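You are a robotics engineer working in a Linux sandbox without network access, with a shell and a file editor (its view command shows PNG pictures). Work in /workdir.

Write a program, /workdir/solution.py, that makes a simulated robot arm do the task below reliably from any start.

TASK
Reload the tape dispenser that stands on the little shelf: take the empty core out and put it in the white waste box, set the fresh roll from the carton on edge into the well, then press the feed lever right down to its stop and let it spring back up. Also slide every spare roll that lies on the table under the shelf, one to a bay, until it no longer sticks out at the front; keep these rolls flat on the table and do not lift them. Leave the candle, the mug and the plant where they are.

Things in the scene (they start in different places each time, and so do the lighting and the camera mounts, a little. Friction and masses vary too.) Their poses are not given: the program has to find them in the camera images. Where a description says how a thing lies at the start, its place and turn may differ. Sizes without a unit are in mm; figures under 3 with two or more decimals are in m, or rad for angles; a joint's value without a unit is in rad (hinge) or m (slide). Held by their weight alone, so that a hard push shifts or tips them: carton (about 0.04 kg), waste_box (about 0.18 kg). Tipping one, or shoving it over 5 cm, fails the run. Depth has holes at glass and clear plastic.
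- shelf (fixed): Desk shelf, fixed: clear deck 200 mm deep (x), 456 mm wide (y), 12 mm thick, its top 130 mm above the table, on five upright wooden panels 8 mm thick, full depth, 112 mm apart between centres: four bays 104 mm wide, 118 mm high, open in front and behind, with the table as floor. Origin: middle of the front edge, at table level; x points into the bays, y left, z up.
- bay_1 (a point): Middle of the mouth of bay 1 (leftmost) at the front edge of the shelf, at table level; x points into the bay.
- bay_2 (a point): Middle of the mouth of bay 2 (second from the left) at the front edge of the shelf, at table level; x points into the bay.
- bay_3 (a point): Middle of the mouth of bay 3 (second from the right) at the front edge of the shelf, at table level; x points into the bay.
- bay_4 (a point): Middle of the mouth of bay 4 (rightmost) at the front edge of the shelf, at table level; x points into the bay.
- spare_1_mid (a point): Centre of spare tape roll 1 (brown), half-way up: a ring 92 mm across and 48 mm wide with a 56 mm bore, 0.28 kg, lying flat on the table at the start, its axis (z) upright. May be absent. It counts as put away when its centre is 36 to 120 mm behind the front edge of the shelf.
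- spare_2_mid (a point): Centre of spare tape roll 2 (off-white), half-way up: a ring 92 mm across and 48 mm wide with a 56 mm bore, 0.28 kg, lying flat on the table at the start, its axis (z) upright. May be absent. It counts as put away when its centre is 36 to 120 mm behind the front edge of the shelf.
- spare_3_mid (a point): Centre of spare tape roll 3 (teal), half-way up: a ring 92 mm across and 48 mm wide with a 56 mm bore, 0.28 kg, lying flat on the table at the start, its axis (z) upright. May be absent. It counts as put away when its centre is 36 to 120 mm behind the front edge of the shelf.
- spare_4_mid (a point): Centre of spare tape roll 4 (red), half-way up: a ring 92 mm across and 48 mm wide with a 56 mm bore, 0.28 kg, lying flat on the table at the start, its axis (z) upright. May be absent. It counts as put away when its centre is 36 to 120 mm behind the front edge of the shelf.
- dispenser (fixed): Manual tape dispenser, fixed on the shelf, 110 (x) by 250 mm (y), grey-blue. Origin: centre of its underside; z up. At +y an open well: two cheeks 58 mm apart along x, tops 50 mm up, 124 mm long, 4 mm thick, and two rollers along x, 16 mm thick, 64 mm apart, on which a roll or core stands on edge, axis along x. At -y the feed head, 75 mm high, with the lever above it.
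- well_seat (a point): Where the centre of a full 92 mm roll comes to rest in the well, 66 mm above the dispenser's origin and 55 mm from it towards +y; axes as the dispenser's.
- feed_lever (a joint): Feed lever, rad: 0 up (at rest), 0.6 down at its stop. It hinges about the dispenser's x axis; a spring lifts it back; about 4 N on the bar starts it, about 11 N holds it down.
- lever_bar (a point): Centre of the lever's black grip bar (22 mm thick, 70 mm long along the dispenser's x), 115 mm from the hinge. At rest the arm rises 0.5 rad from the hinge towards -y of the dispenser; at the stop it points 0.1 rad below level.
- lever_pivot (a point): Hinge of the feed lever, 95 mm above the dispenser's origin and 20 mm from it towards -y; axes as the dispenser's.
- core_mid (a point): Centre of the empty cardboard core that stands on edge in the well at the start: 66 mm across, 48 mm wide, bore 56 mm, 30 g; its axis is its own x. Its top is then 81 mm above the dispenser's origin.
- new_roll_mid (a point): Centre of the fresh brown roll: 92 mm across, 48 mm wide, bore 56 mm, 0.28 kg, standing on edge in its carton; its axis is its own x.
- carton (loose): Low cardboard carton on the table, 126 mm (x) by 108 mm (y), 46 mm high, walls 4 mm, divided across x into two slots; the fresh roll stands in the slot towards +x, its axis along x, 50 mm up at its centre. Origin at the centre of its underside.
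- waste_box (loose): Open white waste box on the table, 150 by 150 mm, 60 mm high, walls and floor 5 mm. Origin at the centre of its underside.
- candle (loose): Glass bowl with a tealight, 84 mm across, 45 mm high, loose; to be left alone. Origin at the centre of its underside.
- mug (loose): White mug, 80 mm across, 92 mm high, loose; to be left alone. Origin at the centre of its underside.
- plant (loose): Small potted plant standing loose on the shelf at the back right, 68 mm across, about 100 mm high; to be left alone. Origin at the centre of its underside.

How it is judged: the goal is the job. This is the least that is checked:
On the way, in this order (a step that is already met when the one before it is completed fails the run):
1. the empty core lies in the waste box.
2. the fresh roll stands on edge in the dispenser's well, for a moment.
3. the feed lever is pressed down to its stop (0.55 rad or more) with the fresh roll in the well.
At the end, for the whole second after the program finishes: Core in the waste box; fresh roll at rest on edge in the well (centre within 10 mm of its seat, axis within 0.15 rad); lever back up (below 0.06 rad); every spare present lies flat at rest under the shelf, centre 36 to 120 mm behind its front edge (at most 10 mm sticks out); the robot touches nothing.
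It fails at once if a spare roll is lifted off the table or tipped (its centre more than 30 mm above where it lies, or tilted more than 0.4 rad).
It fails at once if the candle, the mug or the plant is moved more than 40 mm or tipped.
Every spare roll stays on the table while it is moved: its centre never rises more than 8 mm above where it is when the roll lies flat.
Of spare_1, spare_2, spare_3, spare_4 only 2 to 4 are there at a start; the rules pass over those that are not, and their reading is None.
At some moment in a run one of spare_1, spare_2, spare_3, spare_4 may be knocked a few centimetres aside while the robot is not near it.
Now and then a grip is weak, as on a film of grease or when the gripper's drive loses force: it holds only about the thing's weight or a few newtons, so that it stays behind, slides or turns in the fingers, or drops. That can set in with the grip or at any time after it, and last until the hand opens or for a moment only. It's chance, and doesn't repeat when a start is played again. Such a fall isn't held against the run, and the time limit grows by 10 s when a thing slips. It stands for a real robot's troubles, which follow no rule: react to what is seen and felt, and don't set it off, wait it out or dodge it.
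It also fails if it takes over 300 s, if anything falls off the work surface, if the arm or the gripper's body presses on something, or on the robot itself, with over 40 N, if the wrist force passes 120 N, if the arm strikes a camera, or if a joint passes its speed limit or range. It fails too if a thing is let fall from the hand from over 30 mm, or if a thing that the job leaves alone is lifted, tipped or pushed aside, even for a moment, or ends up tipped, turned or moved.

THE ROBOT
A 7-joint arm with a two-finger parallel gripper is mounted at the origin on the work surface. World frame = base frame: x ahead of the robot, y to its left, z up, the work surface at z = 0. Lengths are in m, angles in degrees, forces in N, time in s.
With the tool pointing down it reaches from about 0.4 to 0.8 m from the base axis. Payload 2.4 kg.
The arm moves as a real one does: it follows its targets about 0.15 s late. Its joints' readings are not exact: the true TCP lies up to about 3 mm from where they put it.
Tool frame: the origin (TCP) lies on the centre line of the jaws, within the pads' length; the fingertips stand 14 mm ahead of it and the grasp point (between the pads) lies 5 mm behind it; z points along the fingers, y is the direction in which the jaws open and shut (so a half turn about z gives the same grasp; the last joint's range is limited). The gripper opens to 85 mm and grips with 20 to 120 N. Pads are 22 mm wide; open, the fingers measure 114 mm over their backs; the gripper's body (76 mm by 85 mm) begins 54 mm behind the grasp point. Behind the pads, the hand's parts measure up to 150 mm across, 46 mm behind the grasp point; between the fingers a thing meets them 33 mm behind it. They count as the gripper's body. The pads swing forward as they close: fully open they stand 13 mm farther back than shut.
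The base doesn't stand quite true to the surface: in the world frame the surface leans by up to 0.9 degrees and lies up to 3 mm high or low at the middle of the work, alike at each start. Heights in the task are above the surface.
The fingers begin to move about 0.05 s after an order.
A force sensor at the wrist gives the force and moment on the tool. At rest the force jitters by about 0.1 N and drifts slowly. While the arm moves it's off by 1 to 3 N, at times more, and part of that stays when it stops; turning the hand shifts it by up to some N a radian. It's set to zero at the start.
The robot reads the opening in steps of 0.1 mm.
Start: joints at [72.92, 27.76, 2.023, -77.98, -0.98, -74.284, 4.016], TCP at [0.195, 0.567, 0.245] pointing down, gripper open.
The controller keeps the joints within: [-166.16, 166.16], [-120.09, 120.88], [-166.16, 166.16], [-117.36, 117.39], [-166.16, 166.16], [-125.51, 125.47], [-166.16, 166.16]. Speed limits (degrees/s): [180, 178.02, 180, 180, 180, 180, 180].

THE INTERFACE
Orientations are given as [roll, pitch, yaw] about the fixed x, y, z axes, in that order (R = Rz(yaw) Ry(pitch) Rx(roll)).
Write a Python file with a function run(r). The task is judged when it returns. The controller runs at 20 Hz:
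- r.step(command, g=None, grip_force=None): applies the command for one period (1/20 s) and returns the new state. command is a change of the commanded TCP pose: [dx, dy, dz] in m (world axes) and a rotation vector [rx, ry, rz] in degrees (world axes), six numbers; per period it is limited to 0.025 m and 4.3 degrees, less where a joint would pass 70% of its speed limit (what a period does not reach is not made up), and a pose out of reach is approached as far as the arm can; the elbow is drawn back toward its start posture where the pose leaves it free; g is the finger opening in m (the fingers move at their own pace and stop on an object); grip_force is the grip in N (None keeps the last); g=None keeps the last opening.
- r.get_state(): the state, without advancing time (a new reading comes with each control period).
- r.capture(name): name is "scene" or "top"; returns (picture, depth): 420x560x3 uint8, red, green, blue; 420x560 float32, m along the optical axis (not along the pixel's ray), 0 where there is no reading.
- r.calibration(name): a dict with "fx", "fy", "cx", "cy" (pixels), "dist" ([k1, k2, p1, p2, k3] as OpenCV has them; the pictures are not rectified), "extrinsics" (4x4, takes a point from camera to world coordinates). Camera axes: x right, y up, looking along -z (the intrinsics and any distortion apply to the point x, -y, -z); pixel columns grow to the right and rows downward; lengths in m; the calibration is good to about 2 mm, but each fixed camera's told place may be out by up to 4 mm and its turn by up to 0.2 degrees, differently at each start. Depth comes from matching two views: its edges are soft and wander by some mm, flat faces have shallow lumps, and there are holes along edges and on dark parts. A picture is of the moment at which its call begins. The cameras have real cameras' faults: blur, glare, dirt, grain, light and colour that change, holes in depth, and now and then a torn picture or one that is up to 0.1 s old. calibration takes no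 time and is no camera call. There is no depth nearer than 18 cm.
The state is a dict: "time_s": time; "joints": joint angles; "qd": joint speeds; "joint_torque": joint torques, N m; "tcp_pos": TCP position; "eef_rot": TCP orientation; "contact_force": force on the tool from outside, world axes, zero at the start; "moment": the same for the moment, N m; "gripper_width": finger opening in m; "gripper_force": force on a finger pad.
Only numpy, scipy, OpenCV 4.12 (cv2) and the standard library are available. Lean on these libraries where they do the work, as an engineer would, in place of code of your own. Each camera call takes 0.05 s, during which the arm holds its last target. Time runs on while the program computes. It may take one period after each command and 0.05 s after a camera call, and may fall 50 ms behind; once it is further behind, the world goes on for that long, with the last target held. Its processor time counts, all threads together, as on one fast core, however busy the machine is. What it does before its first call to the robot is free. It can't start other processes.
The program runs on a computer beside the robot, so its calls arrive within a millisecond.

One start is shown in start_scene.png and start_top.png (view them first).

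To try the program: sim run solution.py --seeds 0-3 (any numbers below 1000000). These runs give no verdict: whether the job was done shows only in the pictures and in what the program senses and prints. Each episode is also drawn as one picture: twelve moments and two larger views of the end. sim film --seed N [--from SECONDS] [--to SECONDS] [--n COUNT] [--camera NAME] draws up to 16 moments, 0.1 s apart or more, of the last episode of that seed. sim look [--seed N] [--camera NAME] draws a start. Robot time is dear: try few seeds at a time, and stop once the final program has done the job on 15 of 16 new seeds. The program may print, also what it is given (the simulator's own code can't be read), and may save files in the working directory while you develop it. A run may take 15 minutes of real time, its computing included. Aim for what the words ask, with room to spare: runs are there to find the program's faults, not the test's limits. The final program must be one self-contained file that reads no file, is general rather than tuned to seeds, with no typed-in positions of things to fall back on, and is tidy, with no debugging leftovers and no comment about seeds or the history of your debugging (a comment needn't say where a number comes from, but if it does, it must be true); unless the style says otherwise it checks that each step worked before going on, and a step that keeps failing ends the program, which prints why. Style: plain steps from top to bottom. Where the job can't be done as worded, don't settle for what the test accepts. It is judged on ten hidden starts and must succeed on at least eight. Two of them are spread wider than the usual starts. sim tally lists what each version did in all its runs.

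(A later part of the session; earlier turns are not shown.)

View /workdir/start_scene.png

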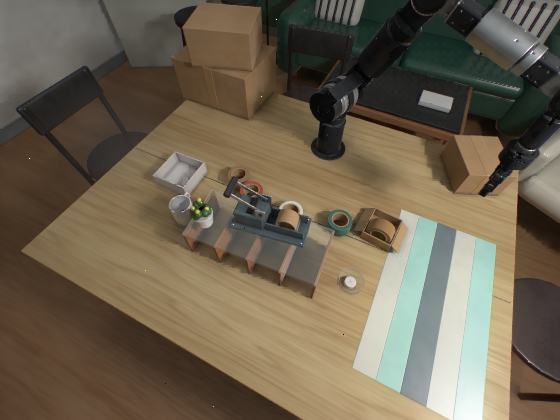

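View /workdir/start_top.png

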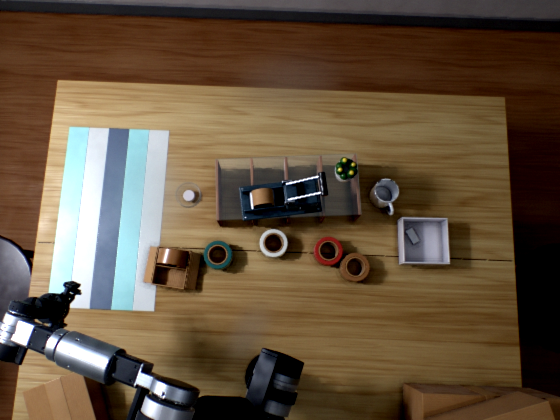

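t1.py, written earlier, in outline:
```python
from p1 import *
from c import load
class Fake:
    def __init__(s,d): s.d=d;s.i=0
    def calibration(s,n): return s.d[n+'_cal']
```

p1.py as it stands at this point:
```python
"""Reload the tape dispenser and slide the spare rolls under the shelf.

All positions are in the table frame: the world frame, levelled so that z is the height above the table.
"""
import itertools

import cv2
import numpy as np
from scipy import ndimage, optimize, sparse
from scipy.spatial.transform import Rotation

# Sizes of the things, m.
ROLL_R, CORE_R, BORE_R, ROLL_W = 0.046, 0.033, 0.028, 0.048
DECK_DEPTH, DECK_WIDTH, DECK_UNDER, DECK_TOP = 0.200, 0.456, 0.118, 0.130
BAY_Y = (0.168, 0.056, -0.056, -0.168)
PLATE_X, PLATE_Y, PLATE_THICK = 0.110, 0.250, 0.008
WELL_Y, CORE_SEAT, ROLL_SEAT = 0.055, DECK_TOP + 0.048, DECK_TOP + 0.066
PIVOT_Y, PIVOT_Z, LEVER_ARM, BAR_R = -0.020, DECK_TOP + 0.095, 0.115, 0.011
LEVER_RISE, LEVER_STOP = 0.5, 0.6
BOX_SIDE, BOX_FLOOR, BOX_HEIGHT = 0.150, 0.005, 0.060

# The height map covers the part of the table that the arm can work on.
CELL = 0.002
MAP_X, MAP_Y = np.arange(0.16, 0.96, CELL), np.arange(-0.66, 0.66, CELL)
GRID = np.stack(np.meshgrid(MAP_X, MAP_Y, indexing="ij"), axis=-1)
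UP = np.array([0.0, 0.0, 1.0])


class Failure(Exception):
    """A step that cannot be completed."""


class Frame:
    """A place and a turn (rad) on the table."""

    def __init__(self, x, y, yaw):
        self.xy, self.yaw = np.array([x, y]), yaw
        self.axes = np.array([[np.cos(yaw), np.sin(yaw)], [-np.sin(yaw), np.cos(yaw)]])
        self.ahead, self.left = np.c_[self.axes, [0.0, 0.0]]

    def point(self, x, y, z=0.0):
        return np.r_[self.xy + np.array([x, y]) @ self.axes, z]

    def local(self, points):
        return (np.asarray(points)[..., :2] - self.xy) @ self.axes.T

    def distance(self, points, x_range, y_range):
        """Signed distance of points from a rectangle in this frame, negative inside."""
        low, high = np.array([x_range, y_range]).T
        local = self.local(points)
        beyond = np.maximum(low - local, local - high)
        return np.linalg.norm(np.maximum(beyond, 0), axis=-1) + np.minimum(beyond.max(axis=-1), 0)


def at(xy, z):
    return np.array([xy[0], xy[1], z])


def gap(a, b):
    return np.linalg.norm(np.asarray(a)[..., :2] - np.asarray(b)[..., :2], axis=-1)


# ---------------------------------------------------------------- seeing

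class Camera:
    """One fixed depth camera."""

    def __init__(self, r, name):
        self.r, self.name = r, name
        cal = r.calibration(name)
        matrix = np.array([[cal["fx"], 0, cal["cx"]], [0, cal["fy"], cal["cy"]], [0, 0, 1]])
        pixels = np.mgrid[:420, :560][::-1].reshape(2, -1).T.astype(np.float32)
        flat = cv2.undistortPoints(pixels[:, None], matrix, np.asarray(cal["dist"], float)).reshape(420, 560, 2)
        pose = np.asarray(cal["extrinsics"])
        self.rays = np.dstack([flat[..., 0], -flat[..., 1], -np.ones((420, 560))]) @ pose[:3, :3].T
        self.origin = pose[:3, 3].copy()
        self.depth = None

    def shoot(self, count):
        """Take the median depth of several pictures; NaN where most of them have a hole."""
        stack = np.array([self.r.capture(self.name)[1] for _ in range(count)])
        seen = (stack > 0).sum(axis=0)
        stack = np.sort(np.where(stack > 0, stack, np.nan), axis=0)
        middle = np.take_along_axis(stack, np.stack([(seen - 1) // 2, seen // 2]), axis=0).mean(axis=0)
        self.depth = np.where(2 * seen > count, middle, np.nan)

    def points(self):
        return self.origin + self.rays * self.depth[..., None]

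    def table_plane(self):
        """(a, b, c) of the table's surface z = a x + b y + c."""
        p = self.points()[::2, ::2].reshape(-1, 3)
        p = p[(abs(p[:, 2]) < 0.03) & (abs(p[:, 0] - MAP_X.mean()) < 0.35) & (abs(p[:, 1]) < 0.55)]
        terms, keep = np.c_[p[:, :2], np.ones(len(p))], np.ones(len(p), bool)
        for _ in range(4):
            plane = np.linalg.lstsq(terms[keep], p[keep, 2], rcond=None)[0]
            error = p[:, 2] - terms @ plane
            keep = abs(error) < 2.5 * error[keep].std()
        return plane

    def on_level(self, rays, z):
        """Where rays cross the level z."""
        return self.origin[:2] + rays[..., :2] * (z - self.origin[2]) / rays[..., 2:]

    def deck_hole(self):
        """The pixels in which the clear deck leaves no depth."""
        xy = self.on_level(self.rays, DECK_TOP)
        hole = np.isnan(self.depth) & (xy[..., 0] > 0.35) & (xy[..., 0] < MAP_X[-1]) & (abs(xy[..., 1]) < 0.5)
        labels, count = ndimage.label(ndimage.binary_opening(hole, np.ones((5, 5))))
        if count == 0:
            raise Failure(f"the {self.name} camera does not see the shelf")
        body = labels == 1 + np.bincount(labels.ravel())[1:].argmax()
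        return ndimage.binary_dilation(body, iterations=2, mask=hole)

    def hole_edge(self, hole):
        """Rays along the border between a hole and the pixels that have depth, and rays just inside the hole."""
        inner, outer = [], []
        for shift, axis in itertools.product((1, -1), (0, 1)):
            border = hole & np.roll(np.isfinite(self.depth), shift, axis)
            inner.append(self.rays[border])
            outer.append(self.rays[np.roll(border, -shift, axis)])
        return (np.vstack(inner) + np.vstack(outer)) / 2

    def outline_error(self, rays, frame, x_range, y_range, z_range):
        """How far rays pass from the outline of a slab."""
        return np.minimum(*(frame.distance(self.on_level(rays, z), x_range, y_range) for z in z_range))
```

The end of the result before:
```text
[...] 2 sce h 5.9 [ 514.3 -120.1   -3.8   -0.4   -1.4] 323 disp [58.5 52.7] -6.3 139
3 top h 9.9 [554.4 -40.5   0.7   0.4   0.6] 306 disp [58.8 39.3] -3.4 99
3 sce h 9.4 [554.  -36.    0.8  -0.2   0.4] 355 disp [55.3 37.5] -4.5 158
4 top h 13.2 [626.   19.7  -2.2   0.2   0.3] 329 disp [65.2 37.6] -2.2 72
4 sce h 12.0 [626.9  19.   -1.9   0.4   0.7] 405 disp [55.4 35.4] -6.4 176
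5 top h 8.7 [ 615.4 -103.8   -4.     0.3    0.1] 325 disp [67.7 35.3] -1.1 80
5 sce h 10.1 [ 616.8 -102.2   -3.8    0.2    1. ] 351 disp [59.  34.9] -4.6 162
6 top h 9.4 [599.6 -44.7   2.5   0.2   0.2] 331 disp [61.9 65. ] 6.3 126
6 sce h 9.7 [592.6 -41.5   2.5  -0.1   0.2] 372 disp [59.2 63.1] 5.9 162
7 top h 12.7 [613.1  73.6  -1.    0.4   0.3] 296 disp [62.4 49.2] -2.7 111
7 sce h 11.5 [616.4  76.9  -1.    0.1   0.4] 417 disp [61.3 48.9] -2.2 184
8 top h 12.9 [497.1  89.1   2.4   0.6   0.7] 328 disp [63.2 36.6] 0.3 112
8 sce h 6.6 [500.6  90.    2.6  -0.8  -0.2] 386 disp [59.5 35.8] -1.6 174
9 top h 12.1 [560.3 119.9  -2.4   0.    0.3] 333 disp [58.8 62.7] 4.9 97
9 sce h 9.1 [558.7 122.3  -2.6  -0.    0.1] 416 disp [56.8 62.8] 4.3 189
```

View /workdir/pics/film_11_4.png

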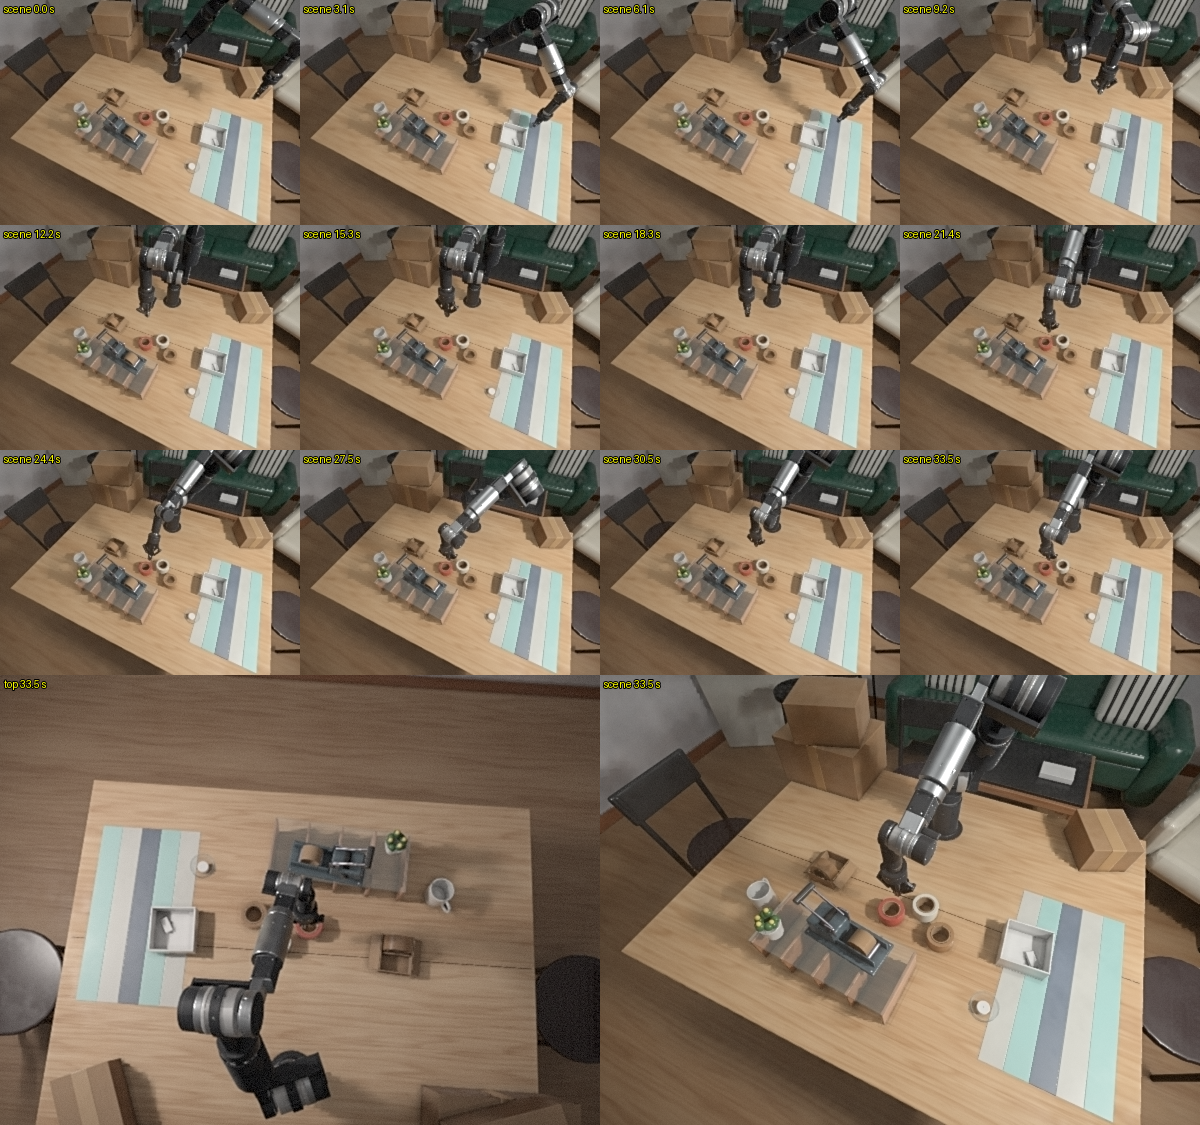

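```bash
cd /workdir; cat > k2.py <<'E'
import pickle,numpy as np
from scipy.spatial.transform import Rotation as R
from scipy.optimize import brentq,least_squares
np.set_printoptions(suppress=True,precision=1,linewidth=200)
off=[[0,.0764,0],[0,0,.4399],[0,-.0644,0],[0,0,.4066],[0,-.0463,0],[0,0,.3003],[0,0,0]]
def fk(q):
    M=R.identity();p=np.array([0,0,.26758]);P=[]
    for a,sg,v,o in zip('zyzyzyz',[1,1,1,-1,1,-1,1],q,off):
        M=M*R.from_euler(a,sg*v,degrees=True);p=p+M.apply(o);P.append(p)
    return p,M*R.from_euler('z',180,degrees=True),P
L=pickle.load(open('data/ex.pkl','rb'));print(min(s['joints'][3] for *_,s in L))
for p,q,s in L[-205:-140:4]:print(s['joints'],(s['tcp_pos']-p)*1e3,s['eef_rot'])
for tilt in (20,24,28):
  q=np.array([10,30,-10,0,-20,0.])
  for x in (.56,.54,.52,.5,.48,.46,.44):
    Q=R.from_euler('y',-tilt,degrees=True)*R.from_euler('x',180,degrees=True)
    def f(v):
        p,M,_=fk(np.r_[v[:3],-117,v[3:]]);return np.r_[p-[x,0,.027],(M*Q.inv()).as_rotvec()*.3]
    o=least_squares(f,q);q=o.x;print(tilt,x,q,'%.4f'%np.linalg.norm(o.fun),fk(np.r_[q[:3],-117,q[3:]])[2][1]*1e3)
E
python3 k2.py
cat > t2.py <<'E'
from t1 import *
rows=[]
for s in (0,1,7,9):
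    r=Fake(load(s));cs=[Camera(r,n) for n in('top','scene')];row=[]
    for c in cs:
        c.shoot(5);p=c.table_plane();P=c.points();P[...,2]-=P[...,:2]@p[:2]+p[2]
        P=cv2.resize(P.astype(np.float32),None,fx=3,fy=3).reshape(-1,3);P=P[np.isfinite(P[:,2])]
        ij=np.round((P[:,:2]-GRID[0,0])/CELL).astype(int);k=((ij>=0)&(ij<GRID.shape[:2])).all(1)
        H=np.full(GRID.shape[:2],-1.);np.maximum.at(H,tuple(ij[k].T),P[k,2])
        im=cv2.applyColorMap((np.clip(H+.01,0,1)%.13/.13*255).astype(np.uint8),cv2.COLORMAP_TURBO);im[H<-.5]=0
        row.append(cv2.resize(im[340:50:-1,::-1],None,fx=1.5,fy=1.5,interpolation=0))
    rows.append(np.hstack(row))
cv2.imwrite('a.png',np.vstack(rows))
E
python3 t2.py
```

View /workdir/a.png

```text
-117.29042839143654
[   6.5   19.7   -2.8 -104.9    1.2  -55.2    3.2] [0.3 0.3 1.4] [180.   -0.1  -0. ]
[   6.6   19.7   -3.  -104.9    1.2  -55.2    3.1] [0.3 0.3 1.2] [-180.    -0.1   -0. ]
[   6.8   19.7   -3.2 -105.2    1.3  -54.6    3.1] [0.6 0.4 0.2] [180.   -0.5  -0. ]
[   7.5   18.1   -3.9 -107.7    1.3  -50.7    3.2] [ 0.3  0.4 -0.1] [-180.    -3.6   -0. ]
[   9.1   15.5   -5.2 -112.     1.2  -43.8    3.5] [0.1 0.8 0.1] [-179.9   -8.9   -0.1]
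[  13.5   13.6   -9.6 -115.8    2.1  -36.3    2.9] [-0.3  1.3  0.3] [-179.9  -14.5    0.1]
[  23.4   14.4  -20.5 -117.     7.2  -30.9   -1. ] [-0.7  0.   1.1] [-179.9  -18.7   -0.1]
[  27.3   15.2  -24.5 -117.1    9.6  -29.4   -2.9] [-0.3  0.7  1.1] [-180.  -20.    0.]
[  27.5   15.2  -24.8 -117.1    9.8  -29.2   -3.1] [-0.   0.6  1. ] [-180.   -20.1    0. ]
[  28.8   15.6  -26.3 -117.1   11.1  -28.6   -4.2] [0.3 0.8 1. ] [-179.9  -20.6    0. ]
[  37.7   18.3  -36.5 -117.1   21.5  -25.7  -12.8] [0.3 1.3 0.5] [-179.7  -23.6   -0. ]
[  48.4   24.1  -50.6 -117.2   43.6  -24.1  -31.7] [-1.9  0.6 -1.6] [-179.6  -27.7   -0.2]
[  55.    34.3  -64.3 -117.3   68.5  -31.4  -51.9] [-10.1  -1.   -8.9] [-178.9  -29.1   -1.4]
[  56.9   53.1  -79.4 -117.3   89.   -48.9  -64.1] [-11.3 -11.1 -13.7] [-179.8  -30.1   -2.5]
[  56.9   57.1  -82.2 -117.3   93.5  -53.   -66.5] [ -5.1  -7.3 -11. ] [-179.7  -31.4   -1.8]
[  56.9   57.   -82.3 -117.3   93.9  -53.5  -66.8] [-4.  -5.2 -9.1] [-179.1  -31.7   -1.9]
[  56.9   57.   -82.4 -117.3   93.7  -53.7  -66.5] [-4.8 -5.4 -9.1] [-178.9  -31.6   -2.2]
20 0.56 [  0.9  30.2   4.  -14.8 -13.3  17.7] 0.0000 [220.   79.7 647.9]
20 0.54 [  7.7  30.2  -3.9   1.5 -12.9   3.2] 0.0000 [209.4 105.3 647.6]
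20 0.52 [ 14.   30.7 -11.6  18.1 -13.4 -11.8] 0.0000 [199.4 128.5 645.8]
20 0.5 [ 20.6  31.9 -20.1  35.  -15.2 -27.3] 0.0000 [190.5 153.2 641.2]
20 0.48 [ 28.4  34.5 -30.7  53.  -18.9 -43.4] 0.0000 [183.  185.8 630. ]
20 0.46 [ 39.2  41.9 -46.6  73.1 -28.1 -59.4] 0.0000 [179.3 244.8 595.1]
20 0.44 [ 52.   76.  -79.2 101.  -66.2 -69.1] 0.0036 [202.7 383.4 373.7]
24 0.56 [ 7.9 31.3 -4.1  1.3 -7.8  3.5] 0.0000 [216.1 107.  643.3]
24 0.54 [ 12.6  31.3  -9.9  20.7  -8.7 -14.7] 0.0000 [206.4 124.3 643.5]
24 0.52 [ 17.7  31.8 -17.1  40.3 -10.6 -33.3] 0.0000 [197.8 143.5 641.3]
24 0.5 [ 24.9  34.  -27.4  60.4 -14.9 -51.9] 0.0000 [190.6 172.9 632.4]
24 0.48 [ 36.8  41.4 -44.6  80.9 -25.3 -67.7] 0.0000 [186.8 235.4 597.8]
24 0.46 [ 51.6  75.1 -77.8 105.  -63.3 -71.4] 0.0041 [204.5 380.4 380.8]
24 0.44 [ 51.8  75.4 -78.6 102.8 -64.7 -70.1] 0.0183 [202.9 381.9 378.7]
28 0.56 [ 10.2  31.9  -7.3  24.   -3.7 -18.6] 0.0000 [214.9 116.4 641.2]
28 0.54 [ 13.1  31.6 -12.3  48.5  -6.  -43.1] 0.0000 [207.  126.6 642.4]
28 0.52 [ 19.9  33.2 -23.   72.8 -11.2 -66.3] 0.0000 [200.7 153.9 635.5]
28 0.5 [ 34.4  41.3 -43.   91.3 -23.7 -78.6] 0.0000 [196.5 227.  598. ]
28 0.48 [ 51.   75.1 -76.9 109.9 -61.6 -74.2] 0.0045 [207.9 378.5 380.8]
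28 0.46 [ 51.4  74.8 -77.4 107.3 -62.3 -72.7] 0.0188 [205.4 379.4 382.6]
28 0.44 [ 51.7  74.8 -78.  104.8 -63.2 -71.3] 0.0330 [203.3 380.4 383.1]
```

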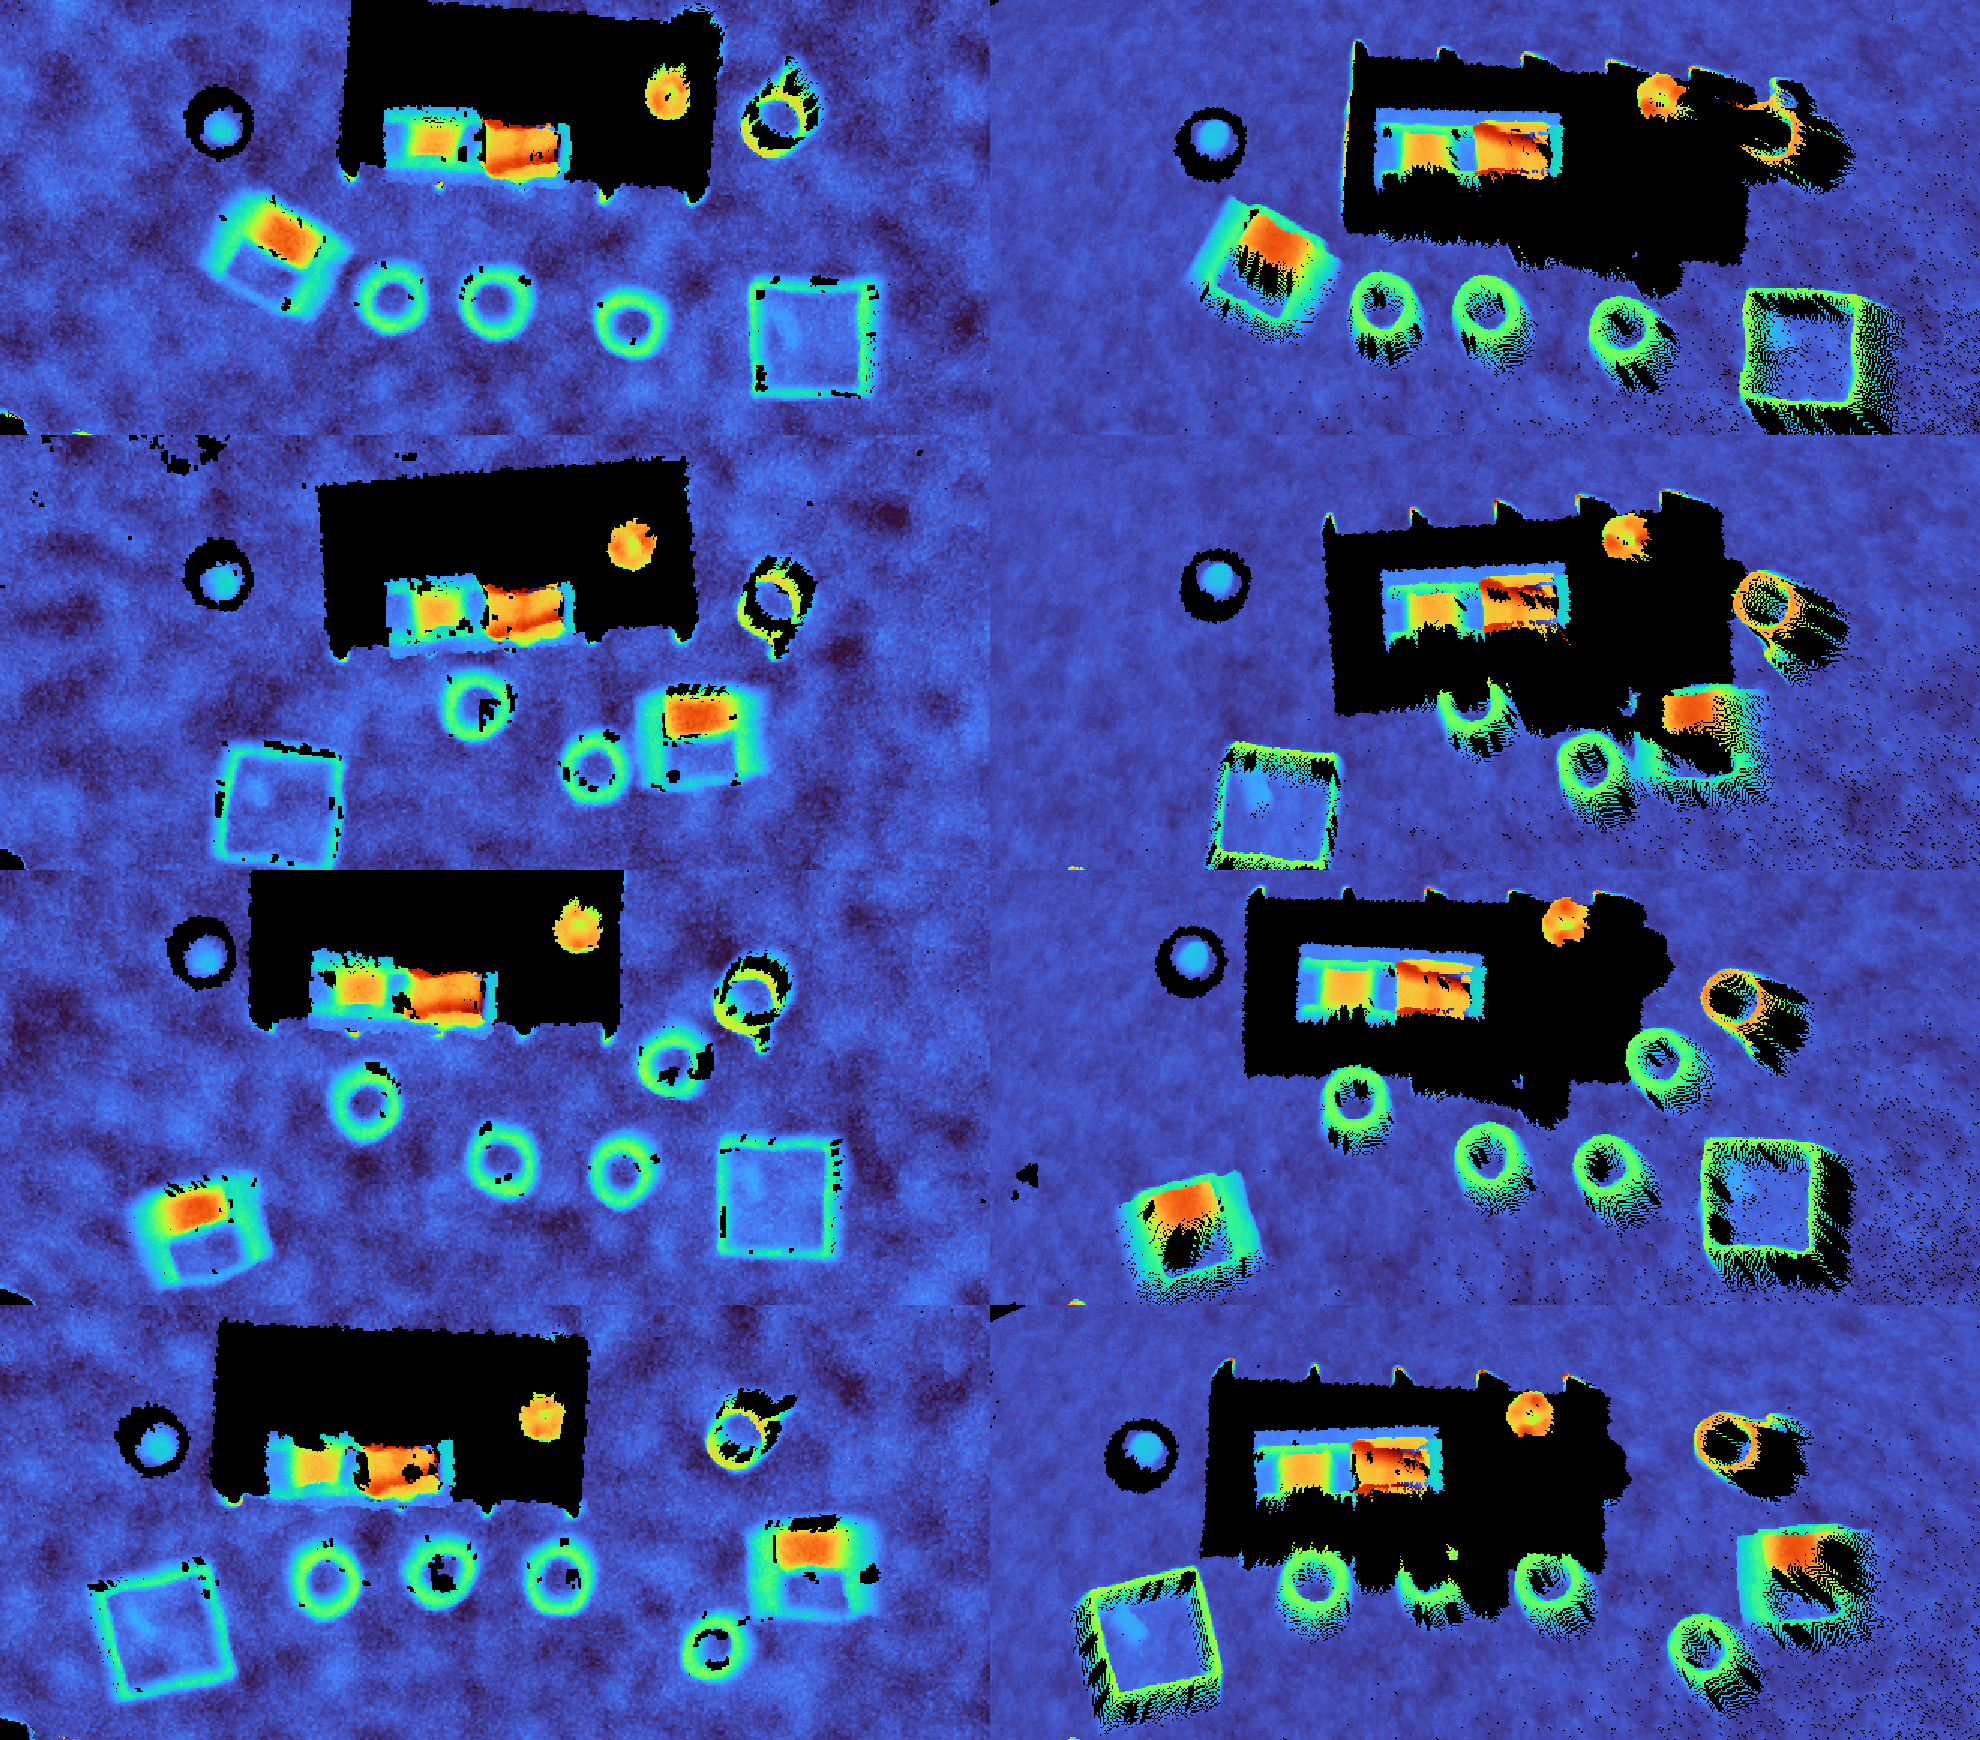

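```bash
cd /workdir; python3 - <<'E'
s=open('p1.py').read()
s=s[:s.index("    def on_level")]
s=s.replace("        self.depth = None\n","        self.depth, self.depth_scale = None, 1.0\n").replace("self.rays * self.depth[..., None]","self.rays * (self.depth * self.depth_scale)[..., None]")
s=s.replace("UP = np","MAP_TOP = 0.305\nWORK_MIDDLE = np.array([0.55, 0.0, 0.0])\nUP = np")
s+='''    def level(self, to_table):
        """Change to the table frame, and correct the depth so that the table lies at height zero."""
        self.rays = self.rays @ to_table.as_matrix().T
        self.origin = WORK_MIDDLE + to_table.apply(self.origin - WORK_MIDDLE)
        a, b, c = self.table_plane()
        normal = np.array([-a, -b, 1.0])
        self.depth_scale = self.origin[2] / self.rays[..., 2] * (self.rays @ normal) / (self.origin @ normal - c)

    def heights(self):
        """Height map of the last shot without the arm; NaN where nothing is seen."""
        p = self.points().astype(np.float32)
        p[ndimage.binary_dilation(p[..., 2] > MAP_TOP + 0.02, iterations=4)] = np.nan
        p = cv2.resize(p, None, fx=3, fy=3).reshape(-1, 3)
        p = p[(p[:, 0] > MAP_X[0]) & (p[:, 0] < MAP_X[-1]) & (abs(p[:, 1]) < MAP_Y[-1]) & (p[:, 2] > -0.03)]
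        heights = np.full(GRID.shape[:2], -1.0, np.float32)
        np.maximum.at(heights, tuple(np.rint((p[:, :2] - GRID[0, 0]) / CELL).astype(int).T), p[:, 2])
        return np.where(heights > -1, heights, np.nan)

    def on_level(self, rays, z):
        """Where rays cross the level z."""
        return self.origin[:2] + rays[..., :2] * (z - self.origin[2]) / rays[..., 2:]

    def deck_hole(self):
        """The pixels in which the clear deck leaves no depth."""
        xy = self.on_level(self.rays, DECK_TOP)
        hole = np.isnan(self.depth) & (xy[..., 0] > 0.35) & (xy[..., 0] < MAP_X[-1]) & (abs(xy[..., 1]) < 0.5)
        body = largest_patch(ndimage.binary_opening(hole, np.ones((5, 5))), "the shelf")
        return ndimage.binary_dilation(body, iterations=2, mask=hole)

    def hole_edge(self, hole, low, high):
        """Rays along the border between a hole and the pixels whose height is between low and high."""
        z = self.points()[..., 2]
        edge = []
        for shift, axis in itertools.product((1, -1), (0, 1)):
            border = hole & np.roll((z > low) & (z < high), shift, axis)
            edge.append((self.rays[border] + np.roll(self.rays, shift, axis)[border]) / 2)
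        return np.vstack(edge)


def largest_patch(mask, what):
    labels, count = ndimage.label(mask)
    if count == 0:
        raise Failure(f"cannot see {what}")
    return labels == 1 + np.bincount(labels.ravel())[1:].argmax()


def bounding_frame(points):
    """Centre and turn of the smallest rectangle round the points."""
    centre, _, angle = cv2.minAreaRect(points.astype(np.float32))
    return Frame(*centre, np.radians((angle + 45) % 90 - 45))


def fit_slab(edges, guess, size, levels, what):
    """Fit the outline of a slab to edge rays, given as (camera, rays) pairs; returns the frame of its centre."""
    crossings = np.array([np.vstack([camera.on_level(rays, z) for camera, rays in edges]) for z in levels])
    ranges = [(-side / 2, side / 2) for side in size]

    def error(pose):
        return Frame(*pose).distance(crossings, *ranges).min(axis=0)

    fits = []
    for shift in (-0.02, 0.0, 0.02):
        pose = [*guess.point(shift, 0)[:2], guess.yaw]
        for scale in (0.015, 0.005, 0.002):
            fit = optimize.least_squares(error, pose, loss="arctan", f_scale=scale)
            pose = fit.x
        fits.append(fit)
    best = min(fits, key=lambda fit: fit.cost)
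    if (abs(best.fun) < 0.002).sum() < 60:
        raise Failure(f"cannot make out the outline of {what}")
    return Frame(*best.x)


class Eyes:
    """Both cameras, levelled on the table and brought to agree on the shelf."""

    def __init__(self, r):
        self.cameras = [Camera(r, "top"), Camera(r, "scene")]
        for camera in self.cameras:
            camera.shoot(7)
        a, b, _ = np.mean([camera.table_plane() for camera in self.cameras], axis=0)
        self.to_table = Rotation.from_rotvec([-b, a, 0.0])
        for camera in self.cameras:
            camera.level(self.to_table)

    def locate_shelf(self):
        decks = []
        for camera in self.cameras:
            hole = camera.deck_hole()
            guess = bounding_frame(camera.on_level(camera.rays[hole], DECK_TOP))
            edges = [(camera, camera.hole_edge(hole, -0.03, DECK_UNDER))]
            decks.append(fit_slab(edges, guess, (DECK_DEPTH, DECK_WIDTH), (DECK_UNDER, DECK_TOP), "the shelf"))
        if gap(decks[0].xy, decks[1].xy) > 0.025:
            raise Failure("the cameras disagree on where the shelf is")
        middle = Frame(*np.mean([[*deck.xy, deck.yaw] for deck in decks], axis=0))
        for camera, deck in zip(self.cameras, decks):
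            camera.origin[:2] += middle.xy - deck.xy
        return Frame(*middle.point(-DECK_DEPTH / 2, 0)[:2], middle.yaw)

    def locate_dispenser(self):
        guess = bounding_frame(GRID[largest_patch(self.heights() > DECK_TOP, "the dispenser")])
        edges = [(camera, camera.hole_edge(np.isnan(camera.depth), DECK_UNDER, DECK_TOP + 0.025))
                 for camera in self.cameras]
        return fit_slab(edges, guess, (PLATE_X, PLATE_Y), (DECK_TOP, DECK_TOP + PLATE_THICK), "the dispenser")

    def heights(self):
        top, scene = (camera.heights() for camera in self.cameras)
        return (np.fmin(top, scene) + np.fmax(top, scene)) / 2

    def look(self):
        for camera in self.cameras:
            camera.shoot(5)
        return self.heights()


# A shape gives, for places (u, v) in its own frame, the height of its top and whether that place counts.

def soft(inside):
    """0 outside an edge to 1 inside, blurred as the depth pictures are."""
    return np.clip(0.5 + inside / 0.010, 0, 1)


def flat_ring(radius, floor):
    def shape(u, v):
        rho = np.hypot(u, v)
        wall = soft(radius - rho) - soft(BORE_R - rho)
        return floor + ROLL_W * wall, rho < radius + 0.008
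    return shape


def ring_on_edge(radius, centre):
    def shape(u, v):
        arch = np.sqrt(np.maximum(radius ** 2 - v ** 2, 0))
        return centre + arch * soft(ROLL_W / 2 - abs(u)), (abs(u) < ROLL_W / 2 + 0.012) & (abs(v) < radius + 0.010)
    return shape


def open_box(u, v):
    side = np.maximum(abs(u), abs(v))
    return 0.8 * BOX_HEIGHT * soft(0.006 - abs(side - BOX_SIDE / 2 + 0.002)), side < BOX_SIDE / 2 + 0.012


def match(heights, shape, yaws=(0.0,), where=True):
    """Best fit of a shape to the height map: (frame, misfit). Misfit 0 is perfect; 1 is no better than a flat."""
    span = np.arange(-64, 65) * CELL
    patch = np.stack(np.meshgrid(span, span, indexing="ij"), axis=-1)
    model, counts = shape(*patch.transpose(2, 0, 1))
    floor, spread = model[counts].min(), model[counts].var()
    seen = np.isfinite(heights).astype(np.float32)
    relief = np.nan_to_num(np.maximum(heights - floor, 0)).astype(np.float32)

    def summed(image, kernel):
        return cv2.filter2D(image, -1, kernel.astype(np.float32), borderType=cv2.BORDER_CONSTANT)

    candidates = []
    for yaw in yaws:
        top, mask = shape(*Frame(0, 0, yaw).local(patch).transpose(2, 0, 1))
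        top, weight = top - floor, mask / mask.sum() / spread
        misfit = (summed(relief ** 2 - seen * spread, weight) - 2 * summed(relief, weight * top)
                  + summed(seen, weight * top ** 2) + 1)
        misfit = np.where(where, misfit, np.inf)
        cell = np.unravel_index(misfit.argmin(), misfit.shape)
        candidates.append((misfit[cell], *GRID[cell], yaw))
    misfit, *pose = min(candidates)
    if misfit < 1:
        near = shape(*Frame(*pose).local(GRID).transpose(2, 0, 1))[1] & (seen > 0)
        places, measured = GRID[near], relief[near] + floor
        pose = optimize.least_squares(lambda p: shape(*Frame(*p).local(places).T)[0] - measured, pose,
                                      bounds=(np.add(pose, [-0.01, -0.01, -0.3]), np.add(pose, [0.01, 0.01, 0.3])),
                                      x_scale=[0.002, 0.002, 0.05], loss="soft_l1", f_scale=0.006, max_nfev=25).x
    return Frame(*pose), misfit


def flat_rolls(heights):
    """Centres of the full rolls that lie flat on the table."""
    centres, where = [], np.ones(heights.shape, bool)
    while True:
        frame, misfit = match(heights, flat_ring(ROLL_R, 0.0), where=where)
        if misfit > GOOD_FIT:
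            return centres
        centres.append(frame.xy)
        where &= gap(GRID, frame.xy) > 1.6 * ROLL_R
'''
s=s.replace("UP = np","GOOD_FIT = 0.6\nHALF_TURN = np.radians(np.arange(-90, 90, 15))\nUP = np",1)
open('p1.py','w').write(s)
E
cat > t3.py <<'E'
from t1 import *
import sys,time
for s in sys.argv[1:]:
    t=time.process_time();e=Eyes(Fake(load(s)));S=e.locate_shelf();D=e.locate_dispenser();t1=time.process_time();H=e.look();t2=time.process_time()
    f=lambda F,m=0:'%s %.1f m%.2f'%(F.xy*1e3,F.yaw*57.3,m)
    print(s,'shelf',f(S),'disp',S.local(D.xy)*1e3,'%.1f'%(D.yaw*57.3),[round(fit_slab([(c,c.hole_edge(np.isnan(c.depth),.118,.155))],D,(.11,.25),(.13,.138),'').yaw*57.3,1).item() for c in e.cameras])
    c,m=match(H,ring_on_edge(CORE_R,CORE_SEAT),HALF_TURN);print('   core',D.local(c.xy)*1e3,'%.1f %.2f'%(c.yaw*57.3,m),'box',f(*match(H,open_box,HALF_TURN/2)))
    t3=time.process_time();print('   roll',*[f(*match(h,ring_on_edge(ROLL_R,.05),HALF_TURN)) for h in [H]+[c.heights() for c in e.cameras]])
    w=np.ones(H.shape,bool);o=[]
    for i in range(5):
        F,m=match(H,flat_ring(ROLL_R,0),where=w);w&=gap(GRID,F.xy)>.074
        T,_=match(e.cameras[0].heights(),flat_ring(ROLL_R,0),where=gap(GRID,F.xy)<.02)
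        o.append('%s %.2f d%s'%(F.xy*1e3,m,(T.xy-F.xy)*1e3))
        if m>.7:break
    print('   ',*o,'t %.2f %.2f %.2f'%(t1-t,t2-t1,t3-t2))
E
python3 t3.py 0 1 2 3 4 5 6 7 8 9
```

```text
0 shelf [575.7 -37.4] -4.6 m0.00 disp [60.8 64. ] -1.3 [-1.6, -1.5]
   core [ 1.3 55.4] 0.0 0.27 box [ 380.4 -426.2] -2.0 m0.55
   roll [518.2 278.5] -30.3 m0.07 [520.5 278.3] -33.0 m0.11 [516.1 278.7] -29.0 m0.23
    [435.2 134.9] 0.17 d[ 2.6 -0.1] [430.5  -3.8] 0.18 d[1.9 1.7] [ 403.2 -185.7] 0.20 d[1.6 1.4] [ 641.6 -165.7] 0.98 d[ 0. -0.] t 0.39 0.11 0.83
1 shelf [551.7 -26.5] 4.1 m0.00 disp [57.8 37.6] 2.5 [3.7, 2.8]
   core [ 0.1 54.9] 4.6 0.29 box [342.9 282.7] -6.7 m0.34
   roll [ 468.5 -277.9] 4.5 m0.15 [ 469.7 -277.9] 4.2 m0.18 [ 466.4 -277.6] 3.9 m0.45
    [ 396.1 -139. ] 0.24 d[1.6 0.7] [482.5  20. ] 0.28 d[0.2 0.2] [386. 318.] 1.05 d[6. 0.] t 0.33 0.11 0.83
2 shelf [ 517.4 -123. ] -3.8 m0.00 disp [59.4 53.9] -10.4 [-8.7, -10.1]
   core [ 1.5 57.7] -7.8 0.28 box [ 396.3 -467.4] -11.1 m0.55
   roll [474.4 323.7] 9.5 m0.08 [474.9 324.1] 10.0 m0.16 [473.5 323.3] 8.1 m0.26
    [408.6 133.8] 0.19 d[ 1.7 -1.1] [448.7 -74.1] 0.32 d[-0.2 -0.3] [ 435.8 -200.6] 0.40 d[ 0.2 -0.5] [ 575.5 -334. ] 0.97 d[0. 0.] t 0.33 0.11 0.85
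3 shelf [554.2 -38.2] 0.8 m0.00 disp [55.7 38.1] -4.3 [-2.9, -3.7]
   core [ 4.  56.9] 0.0 0.21 box [384.9 321.1] -4.8 m0.41
   roll [ 409. -470.] 8.6 m0.15 [ 410.  -470.2] 9.8 m0.21 [ 408.1 -469.3] 7.9 m0.44
    [420.5 117.2] 0.19 d[0.8 0.8] [432.2 -10.3] 0.24 d[-0.2 -1.1] [ 427.2 -298.5] 0.33 d[-0.5  0. ] [ 449.4 -185.5] 0.35 d[0.5 0.2] [426.5 359.5] 0.97 d[5.2 2.3] t 0.31 0.11 0.80
4 shelf [626.7  19.5] -2.1 m0.00 disp [55.8 35.2] -8.5 [-8.1, -8.4]
   core [-1.3 55.6] -9.3 0.17 box [ 435.8 -487.9] -12.3 m0.61
   roll [434.  370.3] 14.1 m0.12 [436.2 371.1] 13.2 m0.16 [430.  369.8] 14.9 m0.22
    [485.8 216.8] 0.20 d[1.7 2.8] [ 443.  -312.1] 0.40 d[-0.5  1.8] [ 464. -538.] 1.02 d[2. 2.] t 0.33 0.11 0.83
5 shelf [ 616.4 -102.9] -3.8 m0.00 disp [59.6 34.8] -8.9 [-7.2, -8.4]
   core [ 2.8 55.6] -8.7 0.23 box [437.5 433.4] 3.1 m0.43
   roll [ 440.7 -324. ] -6.1 m0.20 [ 443.5 -324.6] -4.1 m0.33 [ 438.  -323.6] -7.8 m0.35
    [510.6 163.6] 0.19 d[ 2.7 -0. ] [424.2  78.4] 0.20 d[4.  0.3] [487.7 -26.8] 0.29 d[ 2.7 -1.5] [475.9 477.3] 0.97 d[6.1 1.4] t 0.34 0.11 0.82
6 shelf [596.2 -43.4] 2.5 m0.00 disp [60.2 64.1] 8.2 [8.3, 8.3]
   core [ 1.6 57.1] 3.4 0.19 box [ 362.1 -383.5] 6.6 m0.49
   roll [443.2 463. ] 28.4 m0.09 [445.8 462.7] 26.7 m0.22 [440.4 462.6] 30.2 m0.21
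    [457.1  50.2] 0.23 d[2.6 0.3] [ 489.5 -149.5] 0.37 d[-0.2  1.5] [ 319.8 -348.5] 0.93 d[0.9 0.5] t 0.33 0.11 0.84
7 shelf [615.1  75.6] -1.0 m0.00 disp [62.2 49.2] -3.4 [-2.8, -3.4]
   core [ 2.4 55.4] -0.7 0.20 box [ 402.1 -376.2] -1.2 m0.50
   roll [387.9 401.8] 15.3 m0.12 [390.  401.7] 16.4 m0.23 [385.5 400.4] 15.6 m0.25
    [452.7  -9.7] 0.20 d[ 1.1 -0.1] [529.8 171.2] 0.22 d[0.6 1.2] [ 438.7 -169.7] 0.26 d[ 1.7 -0.6] [ 583.4 -238.6] 0.32 d[1.1 0.9] [688.8 -75.3] 0.97 d[0. 0.] t 0.33 0.12 0.85
8 shelf [498.6  89.6] 2.5 m0.00 disp [60.6 36.1] 0.7 [1.6, 0.9]
   core [ 1.7 55.5] -3.4 0.21 box [426.8 485. ] 4.1 m0.49
   roll [ 387.7 -401.4] -3.9 m0.09 [ 389.  -399.8] -2.5 m0.16 [ 386.9 -404.5] -5.5 m0.44
    [428.6 -28.2] 0.21 d[-0.1 -0. ] [407.9 285.2] 0.27 d[0.3 1.4] [573.7 -48. ] 0.98 d[0. 0.] t 0.36 0.12 0.88
9 shelf [559.5 121.3] -2.5 m0.00 disp [57.2 62.7] 1.8 [2.5, 1.7]
   core [ 4.2 55.4] -0.1 0.22 box [400.2 441.2] 13.5 m0.40
   roll [ 513.6 -422.1] 0.1 m0.15 [ 516.5 -422.1] 0.0 m0.23 [ 509.6 -423.7] 0.8 m0.37
    [473.3 -88.2] 0.30 d[1.1 1.6] [ 381.3 -295.1] 0.35 d[1.2 1. ] [471.2 225.2] 0.36 d[0.7 0.4] [483.7  71.6] 0.40 d[0.2 0.7] [ 660.4 -328.9] 0.89 d[6.4 1.3] t 0.33 0.12 0.88
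```

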